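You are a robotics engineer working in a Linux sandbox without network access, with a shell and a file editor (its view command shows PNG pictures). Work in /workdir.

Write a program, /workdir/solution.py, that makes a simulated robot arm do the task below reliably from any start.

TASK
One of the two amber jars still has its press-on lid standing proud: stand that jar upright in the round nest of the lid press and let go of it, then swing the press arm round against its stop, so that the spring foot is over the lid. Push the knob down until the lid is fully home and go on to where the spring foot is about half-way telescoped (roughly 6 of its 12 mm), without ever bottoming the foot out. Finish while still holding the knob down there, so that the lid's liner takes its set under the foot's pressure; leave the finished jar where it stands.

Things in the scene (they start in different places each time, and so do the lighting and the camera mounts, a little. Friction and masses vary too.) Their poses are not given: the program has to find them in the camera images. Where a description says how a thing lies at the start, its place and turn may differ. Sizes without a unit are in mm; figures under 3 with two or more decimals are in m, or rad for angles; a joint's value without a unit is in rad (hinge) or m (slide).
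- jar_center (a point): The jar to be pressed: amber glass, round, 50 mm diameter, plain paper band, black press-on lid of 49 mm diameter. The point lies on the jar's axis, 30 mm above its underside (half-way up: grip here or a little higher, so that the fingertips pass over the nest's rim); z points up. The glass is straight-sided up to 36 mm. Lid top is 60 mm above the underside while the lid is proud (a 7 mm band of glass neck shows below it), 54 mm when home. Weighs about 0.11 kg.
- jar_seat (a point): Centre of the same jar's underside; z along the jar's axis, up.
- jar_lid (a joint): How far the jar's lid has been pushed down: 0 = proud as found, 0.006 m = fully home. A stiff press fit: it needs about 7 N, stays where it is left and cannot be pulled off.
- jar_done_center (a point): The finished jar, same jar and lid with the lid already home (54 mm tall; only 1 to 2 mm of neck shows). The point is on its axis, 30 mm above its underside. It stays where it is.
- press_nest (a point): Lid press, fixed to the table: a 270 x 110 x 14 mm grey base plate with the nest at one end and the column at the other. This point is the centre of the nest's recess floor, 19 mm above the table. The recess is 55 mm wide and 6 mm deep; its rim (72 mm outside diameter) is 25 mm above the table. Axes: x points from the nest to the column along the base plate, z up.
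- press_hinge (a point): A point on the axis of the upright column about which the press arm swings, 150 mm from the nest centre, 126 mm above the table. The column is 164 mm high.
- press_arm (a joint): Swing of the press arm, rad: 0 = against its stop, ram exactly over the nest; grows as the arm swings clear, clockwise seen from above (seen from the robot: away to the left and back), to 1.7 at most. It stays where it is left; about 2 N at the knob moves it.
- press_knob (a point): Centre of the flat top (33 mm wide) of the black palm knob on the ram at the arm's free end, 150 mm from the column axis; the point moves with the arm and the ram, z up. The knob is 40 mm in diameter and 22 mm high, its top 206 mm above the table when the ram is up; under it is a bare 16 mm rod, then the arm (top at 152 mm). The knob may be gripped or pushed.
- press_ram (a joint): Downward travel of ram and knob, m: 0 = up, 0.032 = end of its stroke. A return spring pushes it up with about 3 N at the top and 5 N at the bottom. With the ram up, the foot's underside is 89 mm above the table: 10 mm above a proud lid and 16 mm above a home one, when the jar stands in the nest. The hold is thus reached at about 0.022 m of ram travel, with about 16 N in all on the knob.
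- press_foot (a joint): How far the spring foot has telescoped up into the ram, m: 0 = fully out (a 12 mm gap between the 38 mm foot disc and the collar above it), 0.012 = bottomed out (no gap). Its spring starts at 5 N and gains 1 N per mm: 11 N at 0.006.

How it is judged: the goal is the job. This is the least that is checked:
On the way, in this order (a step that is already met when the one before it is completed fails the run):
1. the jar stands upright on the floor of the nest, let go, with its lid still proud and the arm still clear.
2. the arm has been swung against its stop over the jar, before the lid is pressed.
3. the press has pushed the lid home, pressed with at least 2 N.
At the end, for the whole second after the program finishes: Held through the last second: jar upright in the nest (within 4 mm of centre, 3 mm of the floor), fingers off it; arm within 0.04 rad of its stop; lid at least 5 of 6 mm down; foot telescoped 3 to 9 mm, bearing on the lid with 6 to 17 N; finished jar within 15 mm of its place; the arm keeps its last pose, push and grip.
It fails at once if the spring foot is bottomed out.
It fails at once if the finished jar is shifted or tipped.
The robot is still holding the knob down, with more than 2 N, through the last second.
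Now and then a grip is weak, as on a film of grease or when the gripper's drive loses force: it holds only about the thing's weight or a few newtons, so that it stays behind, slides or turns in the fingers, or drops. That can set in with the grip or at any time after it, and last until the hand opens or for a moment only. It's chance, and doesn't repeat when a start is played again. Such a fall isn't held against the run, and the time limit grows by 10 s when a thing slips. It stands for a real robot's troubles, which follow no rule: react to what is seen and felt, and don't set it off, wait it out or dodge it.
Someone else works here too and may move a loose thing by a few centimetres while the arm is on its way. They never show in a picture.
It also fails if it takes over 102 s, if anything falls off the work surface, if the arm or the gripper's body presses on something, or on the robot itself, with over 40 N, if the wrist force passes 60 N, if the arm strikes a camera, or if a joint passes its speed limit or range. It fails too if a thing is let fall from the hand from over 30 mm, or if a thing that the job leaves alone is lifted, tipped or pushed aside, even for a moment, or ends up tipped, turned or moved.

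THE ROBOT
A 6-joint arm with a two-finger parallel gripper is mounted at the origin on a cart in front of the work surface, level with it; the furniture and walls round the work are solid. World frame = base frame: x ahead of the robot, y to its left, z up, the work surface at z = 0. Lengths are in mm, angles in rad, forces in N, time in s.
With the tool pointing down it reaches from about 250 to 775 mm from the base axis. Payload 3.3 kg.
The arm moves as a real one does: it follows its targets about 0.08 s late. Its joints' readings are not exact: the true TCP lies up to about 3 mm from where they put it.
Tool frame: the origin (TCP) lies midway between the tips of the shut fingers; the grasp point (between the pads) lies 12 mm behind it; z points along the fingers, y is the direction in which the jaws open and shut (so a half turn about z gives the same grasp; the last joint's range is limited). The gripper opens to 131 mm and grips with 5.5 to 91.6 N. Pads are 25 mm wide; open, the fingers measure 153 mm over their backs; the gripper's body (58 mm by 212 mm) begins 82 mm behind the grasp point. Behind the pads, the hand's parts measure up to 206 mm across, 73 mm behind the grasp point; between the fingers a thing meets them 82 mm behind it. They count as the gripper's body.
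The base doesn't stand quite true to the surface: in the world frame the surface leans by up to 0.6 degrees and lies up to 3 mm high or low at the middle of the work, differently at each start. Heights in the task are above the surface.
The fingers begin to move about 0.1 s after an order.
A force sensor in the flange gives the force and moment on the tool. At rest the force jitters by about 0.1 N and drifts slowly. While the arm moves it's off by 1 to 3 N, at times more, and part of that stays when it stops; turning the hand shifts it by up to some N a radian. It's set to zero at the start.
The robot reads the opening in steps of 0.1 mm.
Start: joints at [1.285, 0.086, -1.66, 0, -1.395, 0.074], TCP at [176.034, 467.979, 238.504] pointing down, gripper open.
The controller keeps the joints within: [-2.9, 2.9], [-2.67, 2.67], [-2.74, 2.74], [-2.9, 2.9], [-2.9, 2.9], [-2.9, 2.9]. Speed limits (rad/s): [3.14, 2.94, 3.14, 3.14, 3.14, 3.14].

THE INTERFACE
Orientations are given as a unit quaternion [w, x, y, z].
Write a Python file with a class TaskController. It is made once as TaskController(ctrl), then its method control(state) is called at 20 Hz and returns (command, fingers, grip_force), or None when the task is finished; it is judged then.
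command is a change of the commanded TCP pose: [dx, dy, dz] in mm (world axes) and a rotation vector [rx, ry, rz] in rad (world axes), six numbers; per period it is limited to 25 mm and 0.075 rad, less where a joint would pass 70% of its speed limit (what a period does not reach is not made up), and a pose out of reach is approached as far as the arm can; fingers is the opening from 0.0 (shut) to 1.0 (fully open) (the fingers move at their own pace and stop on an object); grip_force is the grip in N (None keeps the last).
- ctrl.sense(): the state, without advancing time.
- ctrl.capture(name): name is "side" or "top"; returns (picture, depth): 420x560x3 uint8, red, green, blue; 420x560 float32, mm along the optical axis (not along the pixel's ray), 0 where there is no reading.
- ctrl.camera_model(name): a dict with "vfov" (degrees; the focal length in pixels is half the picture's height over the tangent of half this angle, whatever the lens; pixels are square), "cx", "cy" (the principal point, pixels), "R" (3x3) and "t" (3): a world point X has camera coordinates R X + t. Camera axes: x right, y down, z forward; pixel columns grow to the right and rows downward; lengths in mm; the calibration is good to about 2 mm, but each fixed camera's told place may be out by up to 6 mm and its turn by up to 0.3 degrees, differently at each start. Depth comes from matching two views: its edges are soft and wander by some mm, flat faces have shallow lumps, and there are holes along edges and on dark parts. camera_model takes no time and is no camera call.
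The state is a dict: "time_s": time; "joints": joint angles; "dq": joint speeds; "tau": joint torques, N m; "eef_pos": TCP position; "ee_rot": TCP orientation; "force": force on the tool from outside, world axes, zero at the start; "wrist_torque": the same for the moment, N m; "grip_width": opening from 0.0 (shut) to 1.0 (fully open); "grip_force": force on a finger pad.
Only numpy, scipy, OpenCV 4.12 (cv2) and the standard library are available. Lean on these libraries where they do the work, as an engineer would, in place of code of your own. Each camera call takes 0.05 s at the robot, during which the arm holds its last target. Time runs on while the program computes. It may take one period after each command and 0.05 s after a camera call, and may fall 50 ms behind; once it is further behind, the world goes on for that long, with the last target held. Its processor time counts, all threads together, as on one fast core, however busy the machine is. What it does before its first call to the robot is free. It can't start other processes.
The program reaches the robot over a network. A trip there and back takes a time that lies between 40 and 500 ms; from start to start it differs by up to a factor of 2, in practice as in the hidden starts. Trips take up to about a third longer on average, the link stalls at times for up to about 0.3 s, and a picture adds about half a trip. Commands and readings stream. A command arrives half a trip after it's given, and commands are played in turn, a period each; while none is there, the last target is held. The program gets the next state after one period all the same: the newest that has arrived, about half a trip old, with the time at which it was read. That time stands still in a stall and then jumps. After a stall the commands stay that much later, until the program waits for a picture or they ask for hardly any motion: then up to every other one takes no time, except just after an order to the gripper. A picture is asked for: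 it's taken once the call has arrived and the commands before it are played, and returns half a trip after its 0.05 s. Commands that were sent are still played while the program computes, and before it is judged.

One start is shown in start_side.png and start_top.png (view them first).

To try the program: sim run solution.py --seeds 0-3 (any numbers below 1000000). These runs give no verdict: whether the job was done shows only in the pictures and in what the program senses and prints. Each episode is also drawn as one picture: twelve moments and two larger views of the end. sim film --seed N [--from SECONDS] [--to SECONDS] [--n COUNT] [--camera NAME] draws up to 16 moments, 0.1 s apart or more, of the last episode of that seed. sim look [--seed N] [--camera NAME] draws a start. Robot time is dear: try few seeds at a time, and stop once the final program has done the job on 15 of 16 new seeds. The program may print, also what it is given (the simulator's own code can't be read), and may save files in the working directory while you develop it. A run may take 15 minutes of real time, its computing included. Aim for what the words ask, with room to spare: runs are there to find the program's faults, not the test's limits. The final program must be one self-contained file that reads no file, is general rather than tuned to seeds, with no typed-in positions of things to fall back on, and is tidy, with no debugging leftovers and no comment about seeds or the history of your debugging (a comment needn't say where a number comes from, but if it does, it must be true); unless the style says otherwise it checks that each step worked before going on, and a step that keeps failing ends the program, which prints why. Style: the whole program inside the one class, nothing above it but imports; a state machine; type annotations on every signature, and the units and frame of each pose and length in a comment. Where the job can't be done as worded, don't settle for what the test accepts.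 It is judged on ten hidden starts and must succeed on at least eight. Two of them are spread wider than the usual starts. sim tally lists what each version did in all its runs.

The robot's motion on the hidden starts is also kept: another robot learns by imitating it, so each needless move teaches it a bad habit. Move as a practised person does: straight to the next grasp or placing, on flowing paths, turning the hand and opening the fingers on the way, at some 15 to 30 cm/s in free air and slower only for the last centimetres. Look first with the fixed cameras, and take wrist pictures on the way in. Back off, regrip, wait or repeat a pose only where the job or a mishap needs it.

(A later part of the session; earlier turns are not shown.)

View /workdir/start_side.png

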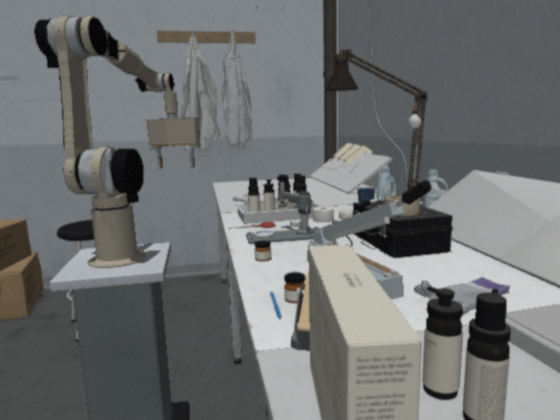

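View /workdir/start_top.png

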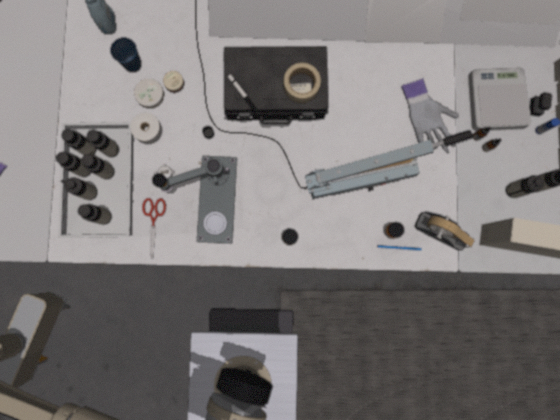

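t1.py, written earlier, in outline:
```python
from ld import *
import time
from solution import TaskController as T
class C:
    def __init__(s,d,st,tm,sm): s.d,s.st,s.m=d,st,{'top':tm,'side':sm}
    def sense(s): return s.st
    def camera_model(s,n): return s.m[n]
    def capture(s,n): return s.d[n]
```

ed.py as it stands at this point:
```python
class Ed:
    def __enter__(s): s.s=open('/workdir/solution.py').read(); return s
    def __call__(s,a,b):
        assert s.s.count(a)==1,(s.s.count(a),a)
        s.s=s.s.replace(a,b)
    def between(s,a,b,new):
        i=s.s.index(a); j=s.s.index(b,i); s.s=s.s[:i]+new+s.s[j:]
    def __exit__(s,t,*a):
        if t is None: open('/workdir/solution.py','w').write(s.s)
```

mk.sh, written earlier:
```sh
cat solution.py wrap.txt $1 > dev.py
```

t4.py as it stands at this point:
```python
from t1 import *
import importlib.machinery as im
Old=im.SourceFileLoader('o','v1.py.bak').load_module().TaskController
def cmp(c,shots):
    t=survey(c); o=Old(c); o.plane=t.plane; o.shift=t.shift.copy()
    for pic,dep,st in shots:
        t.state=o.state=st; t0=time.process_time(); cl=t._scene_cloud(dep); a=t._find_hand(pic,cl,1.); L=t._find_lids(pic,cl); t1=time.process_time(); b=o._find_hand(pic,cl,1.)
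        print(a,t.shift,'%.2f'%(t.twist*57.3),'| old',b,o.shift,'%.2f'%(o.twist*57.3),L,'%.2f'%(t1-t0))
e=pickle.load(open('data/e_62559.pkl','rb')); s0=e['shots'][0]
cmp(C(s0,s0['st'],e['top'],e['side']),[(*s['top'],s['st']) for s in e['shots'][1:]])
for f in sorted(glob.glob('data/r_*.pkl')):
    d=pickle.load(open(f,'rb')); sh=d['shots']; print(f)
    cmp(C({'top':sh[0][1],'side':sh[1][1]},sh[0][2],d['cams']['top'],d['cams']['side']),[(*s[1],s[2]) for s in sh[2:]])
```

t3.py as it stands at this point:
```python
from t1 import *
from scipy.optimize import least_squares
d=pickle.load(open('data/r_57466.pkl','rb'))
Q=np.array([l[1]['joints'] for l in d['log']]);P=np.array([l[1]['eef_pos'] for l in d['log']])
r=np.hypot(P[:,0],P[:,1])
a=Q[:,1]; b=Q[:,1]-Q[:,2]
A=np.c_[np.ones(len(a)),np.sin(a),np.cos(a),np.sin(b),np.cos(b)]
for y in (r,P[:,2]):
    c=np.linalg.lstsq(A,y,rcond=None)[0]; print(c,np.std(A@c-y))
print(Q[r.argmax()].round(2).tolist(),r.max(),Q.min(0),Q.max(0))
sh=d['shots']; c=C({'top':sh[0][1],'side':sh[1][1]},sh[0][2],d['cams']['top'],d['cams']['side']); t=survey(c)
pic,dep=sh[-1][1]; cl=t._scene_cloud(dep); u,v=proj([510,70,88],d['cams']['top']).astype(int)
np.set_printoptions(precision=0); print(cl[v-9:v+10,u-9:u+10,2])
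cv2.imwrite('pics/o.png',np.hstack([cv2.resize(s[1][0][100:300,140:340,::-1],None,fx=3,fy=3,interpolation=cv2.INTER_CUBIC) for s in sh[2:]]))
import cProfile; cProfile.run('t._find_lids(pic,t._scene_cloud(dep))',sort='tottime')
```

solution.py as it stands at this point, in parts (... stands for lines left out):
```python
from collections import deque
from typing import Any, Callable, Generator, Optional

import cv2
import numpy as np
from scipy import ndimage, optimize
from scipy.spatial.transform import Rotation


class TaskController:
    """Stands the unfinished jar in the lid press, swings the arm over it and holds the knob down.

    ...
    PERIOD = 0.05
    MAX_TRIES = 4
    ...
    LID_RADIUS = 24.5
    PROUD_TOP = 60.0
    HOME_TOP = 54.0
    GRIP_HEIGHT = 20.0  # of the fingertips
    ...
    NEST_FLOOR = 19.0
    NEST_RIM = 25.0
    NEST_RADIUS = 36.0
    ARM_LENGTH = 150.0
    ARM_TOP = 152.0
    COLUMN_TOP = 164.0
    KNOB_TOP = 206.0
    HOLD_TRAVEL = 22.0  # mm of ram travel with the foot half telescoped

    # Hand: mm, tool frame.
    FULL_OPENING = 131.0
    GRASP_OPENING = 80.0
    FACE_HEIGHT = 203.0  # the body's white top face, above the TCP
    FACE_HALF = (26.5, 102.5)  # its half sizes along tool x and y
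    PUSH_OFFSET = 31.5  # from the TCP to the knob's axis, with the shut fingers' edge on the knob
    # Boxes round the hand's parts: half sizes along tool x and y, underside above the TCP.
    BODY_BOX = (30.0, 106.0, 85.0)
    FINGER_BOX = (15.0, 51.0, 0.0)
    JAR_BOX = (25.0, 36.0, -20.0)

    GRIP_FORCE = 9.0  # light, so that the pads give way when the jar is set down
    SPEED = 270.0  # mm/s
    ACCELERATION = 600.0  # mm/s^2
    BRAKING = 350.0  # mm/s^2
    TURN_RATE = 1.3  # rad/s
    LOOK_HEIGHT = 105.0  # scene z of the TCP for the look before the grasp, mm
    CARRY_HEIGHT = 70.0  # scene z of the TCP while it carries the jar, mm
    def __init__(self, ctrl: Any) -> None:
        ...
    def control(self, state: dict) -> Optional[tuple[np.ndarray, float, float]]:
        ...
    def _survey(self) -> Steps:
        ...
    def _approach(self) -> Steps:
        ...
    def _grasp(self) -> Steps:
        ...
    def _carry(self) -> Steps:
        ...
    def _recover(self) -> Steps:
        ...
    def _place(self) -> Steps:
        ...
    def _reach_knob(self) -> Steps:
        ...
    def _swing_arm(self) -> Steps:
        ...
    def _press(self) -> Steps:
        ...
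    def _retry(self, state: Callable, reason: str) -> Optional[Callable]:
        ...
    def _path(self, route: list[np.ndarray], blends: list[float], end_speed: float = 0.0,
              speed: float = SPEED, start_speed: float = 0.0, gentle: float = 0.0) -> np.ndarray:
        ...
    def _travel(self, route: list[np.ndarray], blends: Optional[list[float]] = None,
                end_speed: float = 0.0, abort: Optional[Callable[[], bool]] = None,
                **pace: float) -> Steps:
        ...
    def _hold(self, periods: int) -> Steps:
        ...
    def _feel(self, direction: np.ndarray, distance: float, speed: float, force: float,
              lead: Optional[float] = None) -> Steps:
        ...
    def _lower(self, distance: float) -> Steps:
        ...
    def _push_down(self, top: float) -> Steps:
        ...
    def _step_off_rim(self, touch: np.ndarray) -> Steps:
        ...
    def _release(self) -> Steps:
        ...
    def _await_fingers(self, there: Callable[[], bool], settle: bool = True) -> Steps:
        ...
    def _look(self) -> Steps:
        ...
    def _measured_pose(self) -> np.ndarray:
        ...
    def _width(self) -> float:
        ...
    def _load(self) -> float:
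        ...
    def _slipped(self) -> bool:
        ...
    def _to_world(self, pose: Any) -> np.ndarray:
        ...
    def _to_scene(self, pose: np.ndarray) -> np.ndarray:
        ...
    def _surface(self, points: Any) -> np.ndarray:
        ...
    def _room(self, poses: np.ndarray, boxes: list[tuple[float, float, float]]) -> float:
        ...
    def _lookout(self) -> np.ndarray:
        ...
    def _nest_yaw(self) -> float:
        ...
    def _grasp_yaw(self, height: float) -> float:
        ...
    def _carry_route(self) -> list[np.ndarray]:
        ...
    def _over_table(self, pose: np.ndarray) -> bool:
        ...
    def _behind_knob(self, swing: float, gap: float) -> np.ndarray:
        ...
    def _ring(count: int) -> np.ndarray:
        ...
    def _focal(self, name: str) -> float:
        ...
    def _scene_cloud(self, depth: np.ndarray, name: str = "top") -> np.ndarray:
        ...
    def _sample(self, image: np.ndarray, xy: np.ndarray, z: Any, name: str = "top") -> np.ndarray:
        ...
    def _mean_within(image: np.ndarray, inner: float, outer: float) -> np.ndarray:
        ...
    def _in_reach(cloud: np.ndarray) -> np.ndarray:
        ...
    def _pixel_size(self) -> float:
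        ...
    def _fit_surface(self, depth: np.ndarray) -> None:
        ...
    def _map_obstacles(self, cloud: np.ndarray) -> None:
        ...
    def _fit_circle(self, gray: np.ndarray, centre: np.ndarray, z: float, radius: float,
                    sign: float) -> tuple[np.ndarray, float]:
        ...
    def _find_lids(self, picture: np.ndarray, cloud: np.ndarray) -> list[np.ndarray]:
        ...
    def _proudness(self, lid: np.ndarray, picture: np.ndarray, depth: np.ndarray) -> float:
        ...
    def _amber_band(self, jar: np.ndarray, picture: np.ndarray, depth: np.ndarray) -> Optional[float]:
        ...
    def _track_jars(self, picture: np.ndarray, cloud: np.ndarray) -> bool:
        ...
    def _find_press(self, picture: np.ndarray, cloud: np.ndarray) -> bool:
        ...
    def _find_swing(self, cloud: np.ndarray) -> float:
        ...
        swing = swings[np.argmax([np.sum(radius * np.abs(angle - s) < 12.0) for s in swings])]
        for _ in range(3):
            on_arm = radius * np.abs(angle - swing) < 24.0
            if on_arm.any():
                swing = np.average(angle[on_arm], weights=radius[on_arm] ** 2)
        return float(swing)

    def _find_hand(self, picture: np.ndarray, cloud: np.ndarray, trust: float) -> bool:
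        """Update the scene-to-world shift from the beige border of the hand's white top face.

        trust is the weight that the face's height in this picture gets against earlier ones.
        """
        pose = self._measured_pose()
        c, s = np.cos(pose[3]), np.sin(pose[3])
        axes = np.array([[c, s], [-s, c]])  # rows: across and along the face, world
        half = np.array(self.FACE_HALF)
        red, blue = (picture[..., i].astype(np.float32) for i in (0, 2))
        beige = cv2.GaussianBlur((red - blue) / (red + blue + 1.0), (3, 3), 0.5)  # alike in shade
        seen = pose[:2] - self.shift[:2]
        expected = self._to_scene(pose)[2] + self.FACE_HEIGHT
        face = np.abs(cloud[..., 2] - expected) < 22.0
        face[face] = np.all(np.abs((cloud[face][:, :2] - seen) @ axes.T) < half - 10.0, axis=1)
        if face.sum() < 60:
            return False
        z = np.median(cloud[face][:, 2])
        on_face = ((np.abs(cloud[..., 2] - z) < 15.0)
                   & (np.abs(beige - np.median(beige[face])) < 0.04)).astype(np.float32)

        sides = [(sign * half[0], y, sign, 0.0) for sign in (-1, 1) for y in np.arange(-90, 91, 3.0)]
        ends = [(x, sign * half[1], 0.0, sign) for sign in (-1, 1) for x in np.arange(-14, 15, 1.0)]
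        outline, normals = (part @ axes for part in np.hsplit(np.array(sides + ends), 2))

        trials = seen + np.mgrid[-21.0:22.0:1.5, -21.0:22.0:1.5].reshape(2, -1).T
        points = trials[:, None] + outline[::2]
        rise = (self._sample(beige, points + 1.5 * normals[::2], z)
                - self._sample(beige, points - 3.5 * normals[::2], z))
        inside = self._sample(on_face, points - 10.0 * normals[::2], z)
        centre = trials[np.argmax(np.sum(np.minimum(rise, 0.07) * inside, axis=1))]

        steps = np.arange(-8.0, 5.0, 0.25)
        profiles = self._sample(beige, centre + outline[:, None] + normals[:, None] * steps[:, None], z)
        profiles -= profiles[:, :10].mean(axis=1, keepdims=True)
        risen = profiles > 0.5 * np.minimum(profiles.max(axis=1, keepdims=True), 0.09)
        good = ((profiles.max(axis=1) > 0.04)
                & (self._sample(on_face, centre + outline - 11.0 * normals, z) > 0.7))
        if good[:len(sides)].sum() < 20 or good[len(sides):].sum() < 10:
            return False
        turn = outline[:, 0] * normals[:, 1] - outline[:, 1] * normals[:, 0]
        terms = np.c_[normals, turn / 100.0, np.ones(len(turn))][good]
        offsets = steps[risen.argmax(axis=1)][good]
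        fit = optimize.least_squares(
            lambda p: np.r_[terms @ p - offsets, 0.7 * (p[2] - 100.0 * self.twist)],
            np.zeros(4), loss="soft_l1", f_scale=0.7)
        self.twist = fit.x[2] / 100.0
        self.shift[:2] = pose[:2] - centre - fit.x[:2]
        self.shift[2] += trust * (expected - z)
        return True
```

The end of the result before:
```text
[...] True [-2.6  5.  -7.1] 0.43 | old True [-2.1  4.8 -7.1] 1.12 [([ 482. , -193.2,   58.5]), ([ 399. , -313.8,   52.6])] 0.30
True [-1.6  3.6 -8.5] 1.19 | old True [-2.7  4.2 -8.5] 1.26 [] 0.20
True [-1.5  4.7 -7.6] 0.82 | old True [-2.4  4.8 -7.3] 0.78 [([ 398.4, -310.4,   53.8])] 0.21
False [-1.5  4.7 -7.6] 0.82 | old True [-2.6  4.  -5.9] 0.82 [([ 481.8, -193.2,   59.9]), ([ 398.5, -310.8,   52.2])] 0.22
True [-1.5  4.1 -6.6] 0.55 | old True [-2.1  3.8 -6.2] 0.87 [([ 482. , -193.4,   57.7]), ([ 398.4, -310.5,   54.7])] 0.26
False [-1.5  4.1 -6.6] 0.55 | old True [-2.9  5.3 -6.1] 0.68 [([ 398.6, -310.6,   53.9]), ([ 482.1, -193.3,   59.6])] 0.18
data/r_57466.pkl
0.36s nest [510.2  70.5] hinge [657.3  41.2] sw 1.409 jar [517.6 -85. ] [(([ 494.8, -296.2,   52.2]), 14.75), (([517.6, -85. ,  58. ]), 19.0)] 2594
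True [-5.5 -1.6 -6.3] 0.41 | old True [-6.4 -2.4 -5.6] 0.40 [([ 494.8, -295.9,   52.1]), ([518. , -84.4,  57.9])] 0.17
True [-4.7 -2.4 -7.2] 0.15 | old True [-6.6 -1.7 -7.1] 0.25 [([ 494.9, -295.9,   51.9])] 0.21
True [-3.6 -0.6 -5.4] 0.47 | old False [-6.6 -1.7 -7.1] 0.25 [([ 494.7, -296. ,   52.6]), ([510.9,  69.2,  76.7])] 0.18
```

```bash
cd /workdir; cat > t5.py <<'E'
from t1 import *
from scipy import special, optimize
import importlib.machinery as im
Old=im.SourceFileLoader('o','v1.py.bak').load_module().TaskController
sets=[]
e=pickle.load(open('data/e_62559.pkl','rb')); s0=e['shots'][0]
sets.append((C(s0,s0['st'],e['top'],e['side']),[(*s['top'],s['st']) for s in e['shots'][1:]]))
d=pickle.load(open('data/r_57466.pkl','rb')); sh=d['shots']
sets.append((C({'top':sh[0][1],'side':sh[1][1]},sh[0][2],d['cams']['top'],d['cams']['side']),[(*s[1],s[2]) for s in sh[2:4]]))
steps=np.arange(-8,8.1,1.); Y=[];N=[];S=[]
for c,shots in sets:
    o=Old(c); o._fit_surface(c.d['top'][1])
    for pic,dep,st in shots:
        o.state=st; cl=o._scene_cloud(dep); o._find_hand(pic,cl,1.); p=o._measured_pose(); y=p[3]+o.twist
        ax=np.array([[np.cos(y),np.sin(y)],[-np.sin(y),np.cos(y)]]); z=o._to_scene(p)[2]+203; ce=p[:2]-o.shift[:2]
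        sides=[(g*26.5,y,g,0) for g in(-1,1) for y in np.arange(-90,91,3.)];ends=[(x,g*102.5,0,g) for g in(-1,1) for x in np.arange(-14,15,1.)]
        ol,no=(q@ax for q in np.hsplit(np.array(sides+ends),2))
        P=np.stack([o._sample(pic[...,k],ce+ol[:,None]+no[:,None]*steps[:,None],z) for k in range(3)],1)
        ok=(abs(o._sample(cl[...,2],ce+ol-11*no,z)-z)<15)&(P[:,2,0]>170)
        Y.append(P[ok]); N.append(np.array(sides+ends)[ok,2:]); S.append((ax,o.shift.copy()))
tr=np.arange(-4,4.1,.2)
def res(P,q):
    sg,w=q[:2]; k=np.array(q[2:5]); u=steps-tr[:,None]
    a=special.ndtr(u/sg); b=special.ndtr((u-w)/sg)
    A=np.stack([(1-a)[:,None]+k[:,None]*(a-b)[:,None],np.repeat(b[:,None],3,1)],-1)
    Pj=np.eye(len(steps))-A@np.linalg.pinv(A)
    return (np.einsum('tcij,ncj->ntci',Pj,P)**2).mean((2,3))
al=np.vstack(Y)[::3]
f=optimize.minimize(lambda q:np.log(res(al,[q[0],3,*q[1:]]).min(1)+2).mean(),[2,.85,.76,.62],method='Nelder-Mead',options=dict(xatol=.005,fatol=1e-3)); print(f.x.round(2).tolist(),f.fun)
q=[f.x[0],3,*f.x[1:]]
for P,n,(ax,s) in zip(Y,N,S):
    r=res(P,q); o=tr[r.argmin(1)]
    print(s,[ '%.1f±%.1f(%d)'%(np.median(o[k]),o[k].std(),k.sum()) if (k:=(n==v).all(1)).any() else '-' for v in([-1,0],[1,0],[0,-1],[0,1])],np.sqrt(np.percentile(r.min(1),[50,90])))
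print(Y[2][::25].round())
E
OMP_NUM_THREADS=1 python3 t5.py 2>&1
```

```text
[2.58, 0.83, 0.77, 0.67] 1.8273971613051463
[-2.1  4.8 -7.1] ['-0.2±0.4(20)', '-0.8±0.2(20)', '-0.4±0.2(29)', '-'] [1.3 5.4]
[-2.7  4.2 -8.5] ['0.2±0.1(20)', '-1.0±0.3(18)', '0.2±0.1(29)', '-'] [1.2 2.2]
[-2.4  4.8 -7.3] ['-0.4±0.8(32)', '-0.6±0.3(34)', '0.6±0.1(29)', '-0.2±0.3(29)'] [1.2 5.9]
[-2.6  4.  -5.9] ['-1.2±0.7(33)', '-0.8±0.2(18)', '-0.8±0.1(29)', '-'] [ 1.3 10.8]
[-2.1  3.8 -6.2] ['0.0±0.3(25)', '-0.6±0.9(21)', '-0.8±0.3(25)', '-'] [2.2 5.5]
[-2.9  5.3 -6.1] ['-0.4±0.2(22)', '-1.0±0.1(22)', '-0.8±0.1(27)', '-'] [1.3 7.2]
[-6.4 -2.4 -5.6] ['0.2±0.5(16)', '0.0±0.7(16)', '0.4±0.3(29)', '0.2±1.1(13)'] [1.7 3.2]
[-6.6 -1.7 -7.1] ['0.4±0.2(17)', '0.0±0.2(20)', '-1.0±0.8(29)', '-'] [1.6 2.8]
[[[229. 229. 228. 227. 226. 223. 220. 212. 199. 185. 164. 142. 122. 104.  88.  83.  78.]
  [228. 228. 227. 226. 224. 220. 215. 206. 191. 176. 156. 135. 116. 100.  84.  79.  75.]
  [230. 229. 228. 227. 226. 219. 212. 201. 184. 167. 146. 126. 110.  96.  83.  79.  75.]]

 [[217. 217. 217. 217. 217. 213. 208. 200. 190. 179. 161. 143. 128. 115. 104. 114. 124.]
  [216. 216. 216. 215. 214. 209. 204. 195. 184. 172. 153. 134. 120. 109. 100. 110. 120.]
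  [218. 217. 217. 216. 215. 208. 201. 191. 178. 164. 146. 127. 114. 106.  99. 110. 122.]]

 [[223. 223. 223. 221. 220. 217. 212. 206. 202. 197. 195. 196. 198. 199. 200. 200. 201.]
  [222. 222. 221. 220. 218. 215. 207. 199. 194. 189. 187. 189. 192. 194. 196. 197. 196.]
  [223. 223. 222. 220. 218. 214. 204. 194. 188. 182. 181. 185. 189. 192. 196. 198. 198.]]

 [[228. 228. 228. 228. 227. 226. 221. 216. 206. 188. 170. 148. 125. 106.  91.  78.  77.]
  [227. 227. 227. 227. 225. 224. 219. 212. 200. 181. 162. 140. 117. 100.  87.  76.  73.]
  [229. 229. 228. 228. 226. 224. 217. 208. 195. 175. 155. 133. 112.  95.  83.  73.  72.]]

 [[214. 215. 215. 214. 212. 210. 207. 204. 201. 197. 195. 194. 194. 196. 198. 199. 200.]
  [213. 214. 214. 212. 210. 208. 203. 199. 195. 191. 189. 189. 190. 191. 193. 194. 196.]
  [215. 216. 216. 214. 212. 209. 203. 197. 192. 187. 183. 184. 186. 189. 193. 196. 197.]]]
```

```bash
cd /workdir; python3 - <<'E'
from ed import Ed
with Ed() as r:
    i=r.s.index("    def _find_hand"); r.s=r.s[:i]+'''    def _find_hand(self, picture: np.ndarray, cloud: np.ndarray, trust: float) -> bool:
        """Update the scene-to-world shift from the outline of the hand's white top face.

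        trust is the weight that the face's height in this picture gets against earlier ones.
        """
        pose = self._measured_pose()
        c, s = np.cos(pose[3]), np.sin(pose[3])
        axes = np.array([[c, s], [-s, c]])  # rows: across and along the face, world
        half = np.array(self.FACE_HALF)
        centre = pose[:2] - self.shift[:2]
        height = cloud[..., 2]
        expected = self._to_scene(pose)[2] + self.FACE_HEIGHT
        face = np.abs(height - expected) < 22.0
        face[face] = np.all(np.abs((cloud[face][:, :2] - centre) @ axes.T) < half - 10.0, axis=1)
        if face.sum() < 60:
            return False
        z = np.median(height[face])
        level = (np.abs(height - z) < 20.0).astype(np.float32)
        lower = (~(height > z - 20.0)).astype(np.float32)

        sides = [(sign * half[0], y, sign, 0.0) for sign in (-1, 1) for y in np.arange(-90, 91, 3.0)]
        ends = [(x, sign * half[1], 0.0, sign) for sign in (-1, 1) for x in np.arange(-14, 15, 1.0)]
        outline, normals = (part @ axes for part in np.hsplit(np.array(sides + ends), 2))
        trials = centre + np.mgrid[-20.0:21.0:2.0, -20.0:21.0:2.0].reshape(2, -1).T
        points = trials[:, None] + outline[::3]
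        steps_down = sum(self._sample(level, points - (gap - 1.0) * normals[::3], z)
                         * self._sample(lower, points + (gap + 1.0) * normals[::3], z)
                         for gap in (3.0, 6.0, 9.0))
        centre = trials[np.argmax(steps_down.sum(axis=1))]

        turn = outline[:, 0] * normals[:, 1] - outline[:, 1] * normals[:, 0]
        terms = np.c_[normals, turn / 100.0, np.ones(len(turn))]  # shift, turn and growth
        for reach in (8.0, 3.0):
            offsets, good = self._face_edges(picture, centre + outline, normals, z, reach)
            good &= self._sample(level, centre + outline - 11.0 * normals, z) > 0.5
            if good[:len(sides)].sum() < 15 or good[len(sides):].sum() < 8:
                return False
            fit = optimize.least_squares(
                lambda p: np.r_[(terms @ p - offsets)[good], p[2] - 100.0 * self.twist, 2.0 * p[3]],
                np.zeros(4), loss="soft_l1", f_scale=0.5)
            centre = centre + fit.x[:2]
        self.twist = fit.x[2] / 100.0
        self.shift[:2] = pose[:2] - centre
        self.shift[2] += trust * (expected - z)
        return True

    def _face_edges(self, picture: np.ndarray, points: np.ndarray, normals: np.ndarray, z: float,
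                    reach: float) -> tuple[np.ndarray, np.ndarray]:
        """Offsets (mm) along the normals from scene points to the face's edge, and which are good.

        Matches a blurred run of white face, 3 mm of beige border and any background, so that
        neither shade nor background pulls the edge aside.
        """
        window, trials = np.arange(-8.0, 8.1), np.arange(-reach, reach + 0.1, 0.25)
        past_face, past_border = special.ndtr(window / 2.6), special.ndtr((window - 3.0) / 2.6)
        steps = np.arange(-reach - 8.0, reach + 8.1, 0.25)
        rays = points[:, None] + normals[:, None] * steps[:, None]
        misfit = 0.0
        for channel, beige in enumerate((0.83, 0.77, 0.67)):
            profiles = self._sample(picture[..., channel], rays, z)
            profiles = profiles[:, np.arange(len(trials))[:, None] + 4 * np.arange(len(window))]
            model = np.c_[1.0 - past_face + beige * (past_face - past_border), past_border]
            residual = profiles - profiles @ model @ np.linalg.pinv(model)
            misfit = misfit + residual.std(axis=2) / (profiles[..., :4].mean(axis=2) + 1.0) / 3.0
        best = misfit.argmin(axis=1)
        return trials[best], (misfit.min(axis=1) < 0.025) & (best > 0) & (best < len(trials) - 1)
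'''
    r("(26.5, 102.5)","(26.2, 102.7)")
    r("ndimage, optimize","ndimage, optimize, special")
E
export OMP_NUM_THREADS=1; python3 t4.py 2>&1| sed 's/array//g'; sh mk.sh; sim run dev.py --seeds 1-4
```

```text
0.46s nest [501.8 114.6] hinge [651.7 118.3] sw 1.151 jar [ 494.2 -214.7] [(([ 494.2, -214.7,   60.1]), 19.5), (([ 398.6, -310.8,   52.4]), 14.25)] 2554
True [-2.7  4.3 -7.1] 0.22 | old True [-2.1  4.8 -7.1] 1.12 [([ 482. , -193.2,   58.5]), ([ 399. , -313.8,   52.6])] 0.35
True [-2.4  3.9 -8.6] 1.02 | old True [-2.7  4.2 -8.5] 1.26 [] 0.22
True [-1.9  4.8 -7.6] 0.73 | old True [-2.4  4.8 -7.3] 0.78 [([ 398.4, -310.4,   53.8])] 0.25
True [-1.7  3.8 -6.1] 0.96 | old True [-2.6  4.  -5.9] 0.82 [([ 481.8, -193.2,   59.9]), ([ 398.5, -310.8,   52.2])] 0.28
True [-1.2  3.7 -6.5] 1.09 | old True [-2.1  3.8 -6.2] 0.87 [([ 482. , -193.4,   57.7]), ([ 398.4, -310.5,   54.7])] 0.28
True [-2.7  4.6 -6. ] 0.51 | old True [-2.9  5.3 -6.1] 0.68 [([ 398.6, -310.6,   53.9]), ([ 482.1, -193.3,   59.6])] 0.22
data/r_57466.pkl
0.46s nest [510.2  70.5] hinge [657.3  41.2] sw 1.409 jar [517.6 -85. ] [(([ 494.8, -296.2,   52.2]), 14.75), (([517.6, -85. ,  58. ]), 19.0)] 2594
True [-6.7 -2.3 -6.3] 0.33 | old True [-6.4 -2.4 -5.6] 0.40 [([ 494.8, -295.9,   52.1]), ([518. , -84.4,  57.9])] 0.24
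True [-4.6 -2.8 -7.3] 0.92 | old True [-6.6 -1.7 -7.1] 0.25 [([ 494.9, -295.9,   51.9])] 0.25
True [-1.8 -1.9 -5.4] 1.72 | old False [-6.6 -1.7 -7.1] 0.25 [([ 494.7, -296. ,   52.6]), ([510.9,  69.2,  76.7])] 0.26
seed 1: ran (21.38 s, 0.43 s of it while the program computed)
  peaks (forces smoothed over 0.04 s; joint_speed as a share of its limit): {'wrist_N': 17.4, 'joint_speed': 0.49}
  printed:
    0.0 _approach shift [ 0.   0.  -4.1] jar [ 421.2 -389.1    0. ] w 131.0
       track True [-0.1 -0.2  0. ]
    4.0 _grasp shift [ 2.1 -8.  -3.3] jar [ 421.1 -389.2    0. ] w 80.0
    6.5 _carry shift [ 2.1 -8.  -3.3] jar [ 421.1 -389.2    0. ] w 49.5
    9.0 _place shift [ 2.1 -8.  -3.3] jar [ 421.1 -389.2    0. ] w 49.2
       touch [ 0.  0. -1.] above floor 3.0
    10.9 _reach_knob shift [  3.7 -10.1  -3.4] jar [500.2  32.8  19. ] w 63.7
       track True [-2.1 -1.8 -1.5]
    13.1 _swing_arm shift [  3.7 -10.1  -3.4] jar [498.1  31.   17.5] w 0.5
       stop beyond expected -1.7
    15.9 _press shift [  3.7 -10.1  -3.4] jar [498.1  31.   17.5] w 0.5
       knob above expected -1.9
    Done: holding the knob 21.6 mm down with 16.0 N.
    20.0 end shift [  3.7 -10.1  -3.4] jar [498.1  31.   17.5] w 0.5
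    tag 63545 nest [500.2  32.8] done [ 416.7 -105.7] swing 1.24
seed 2: ran (24.22 s, 0.47 s of it while the program computed)
  peaks (forces smoothed over 0.04 s; joint_speed as a share of its limit): {'wrist_N': 17.28, 'joint_speed': 0.43}; upsets: ['jar was moved 19 mm at 5.2 s']
  printed:
    0.0 _approach shift [ 0.   0.  -7.1] jar [ 443.3 -387.7    0. ] w 131.0
       track True [ 1.3 -1.8  0. ]
    4.1 _grasp shift [-5.9 -3.  -6.1] jar [ 444.6 -389.6    0. ] w 80.0
    6.9 _carry shift [-5.9 -3.  -6.1] jar [ 444.6 -389.6    0. ] w 49.3
    10.0 _place shift [-5.9 -3.  -6.1] jar [ 444.6 -389.6    0. ] w 49.3
       touch [ 0.  0. -1.] above floor 0.2
    12.5 _reach_knob shift [-5.7 -2.9 -6.4] jar [476.8 159.3  19. ] w 63.7
       track True [-0.3 -3.9 -3.3]
    14.7 _swing_arm shift [-5.7 -2.9 -6.4] jar [476.6 155.4  15.7] w 0.5
       stop beyond expected 2.6
    18.6 _press shift [-5.7 -2.9 -6.4] jar [476.6 155.4  15.7] w 0.5
       knob above expected -2.3
    Done: holding the knob 21.7 mm down with 16.4 N.
    22.8 end shift [-5.7 -2.9 -6.4] jar [476.6 155.4  15.7] w 0.5
    tag 51938 nest [476.8 159.3] done [ 475. -169.] swing 1.32
seed 3: ran (30.78 s, 0.68 s of it while the program computed)
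  peaks (forces smoothed over 0.04 s; joint_speed as a share of its limit): {'wrist_N': 21.18, 'joint_speed': 0.47}; upsets: ['jar was moved 25 mm at 3.1 s']
  printed:
    0.0 _approach shift [ 0.   0.  -4.2] jar [ 494.2 -214.7    0. ] w 131.0
       track True [-12.2  21.5   0. ]
    3.8 _grasp shift [-2.   3.3 -5.6] jar [ 482.1 -193.2    0. ] w 80.0
    6.2 _carry shift [-2.   3.3 -5.6] jar [ 482.1 -193.2    0. ] w 49.5
    8.3 _place shift [-2.   3.3 -5.6] jar [ 482.1 -193.2    0. ] w 49.2
       touch [ 0.  0. -1.] above floor 3.2
       feel none _place
       touch [ 0.  0. -1.] above floor 2.7
    14.4 _reach_knob shift [-0.4  3.  -5.5] jar [501.8 114.6  19. ] w 57.1
       track True [-3.1 -4.1 -2.1]
    Trying again: the jar does not stand in the nest.
    18.5 _approach shift [-0.4  3.  -5.5] jar [498.6 110.6  16.9] w 0.5
       track True [ 0.6  0.6 -1. ]
    19.9 _reach_knob shift [-0.3  3.4 -5.3] jar [499.3 111.2  15.9] w 80.0
    22.4 _swing_arm shift [-0.3  3.4 -5.3] jar [499.3 111.2  15.9] w 0.5
       stop beyond expected -1.0
    25.3 _press shift [-0.3  3.4 -5.3] jar [499.3 111.2  15.9] w 0.5
       knob above expected -1.4
    Done: holding the knob 21.8 mm down with 16.0 N.
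    29.3 end shift [-0.3  3.4 -5.3] jar [499.3 111.2  15.9] w 0.5
    tag 62559 nest [501.8 114.6] done [ 398.5 -310.7] swing 1.15
seed 4: ran (20.82 s, 0.49 s of it while the program computed)
  peaks (forces smoothed over 0.04 s; joint_speed as a share of its limit): {'wrist_N': 17.9, 'joint_speed': 0.45}
  printed:
    0.0 _approach shift [ 0.   0.  -1.8] jar [465.4 -90.6   0. ] w 131.0
       track True [-0.1  0.   0. ]
    3.2 _grasp shift [ 2.4 -2.7  1.2] jar [465.3 -90.6   0. ] w 80.0
    5.7 _carry shift [ 2.4 -2.7  1.2] jar [465.3 -90.6   0. ] w 49.5
    7.4 _place shift [ 2.4 -2.7  1.2] jar [465.3 -90.6   0. ] w 49.5
       touch [ 0.  0. -1.] above floor -0.4
    9.9 _reach_knob shift [ 3.2 -4.2  1.2] jar [496.5  80.3  19. ] w 60.5
       track True [-0.6 -2.9 -2.1]
    12.1 _swing_arm shift [ 3.2 -4.2  1.2] jar [495.9  77.4  16.9] w 0.5
       stop beyond expected -1.2
    15.3 _press shift [ 3.2 -4.2  1.2] jar [495.9  77.4  16.9] w 0.5
       knob above expected -1.1
    Done: holding the knob 21.7 mm down with 15.8 N.
    19.4 end shift [ 3.2 -4.2  1.2] jar [495.9  77.4  16.9] w 0.5
    tag 60763 nest [496.5  80.3] done [ 465.2 -276.6] swing 1.36
seed 1 drawn, picture: /workdir/pics/film_14_1.png
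seed 2 drawn, picture: /workdir/pics/film_14_2.png
seed 3 drawn, picture: /workdir/pics/film_14_3.png
seed 4 drawn, picture: /workdir/pics/film_14_4.png
4 run
```

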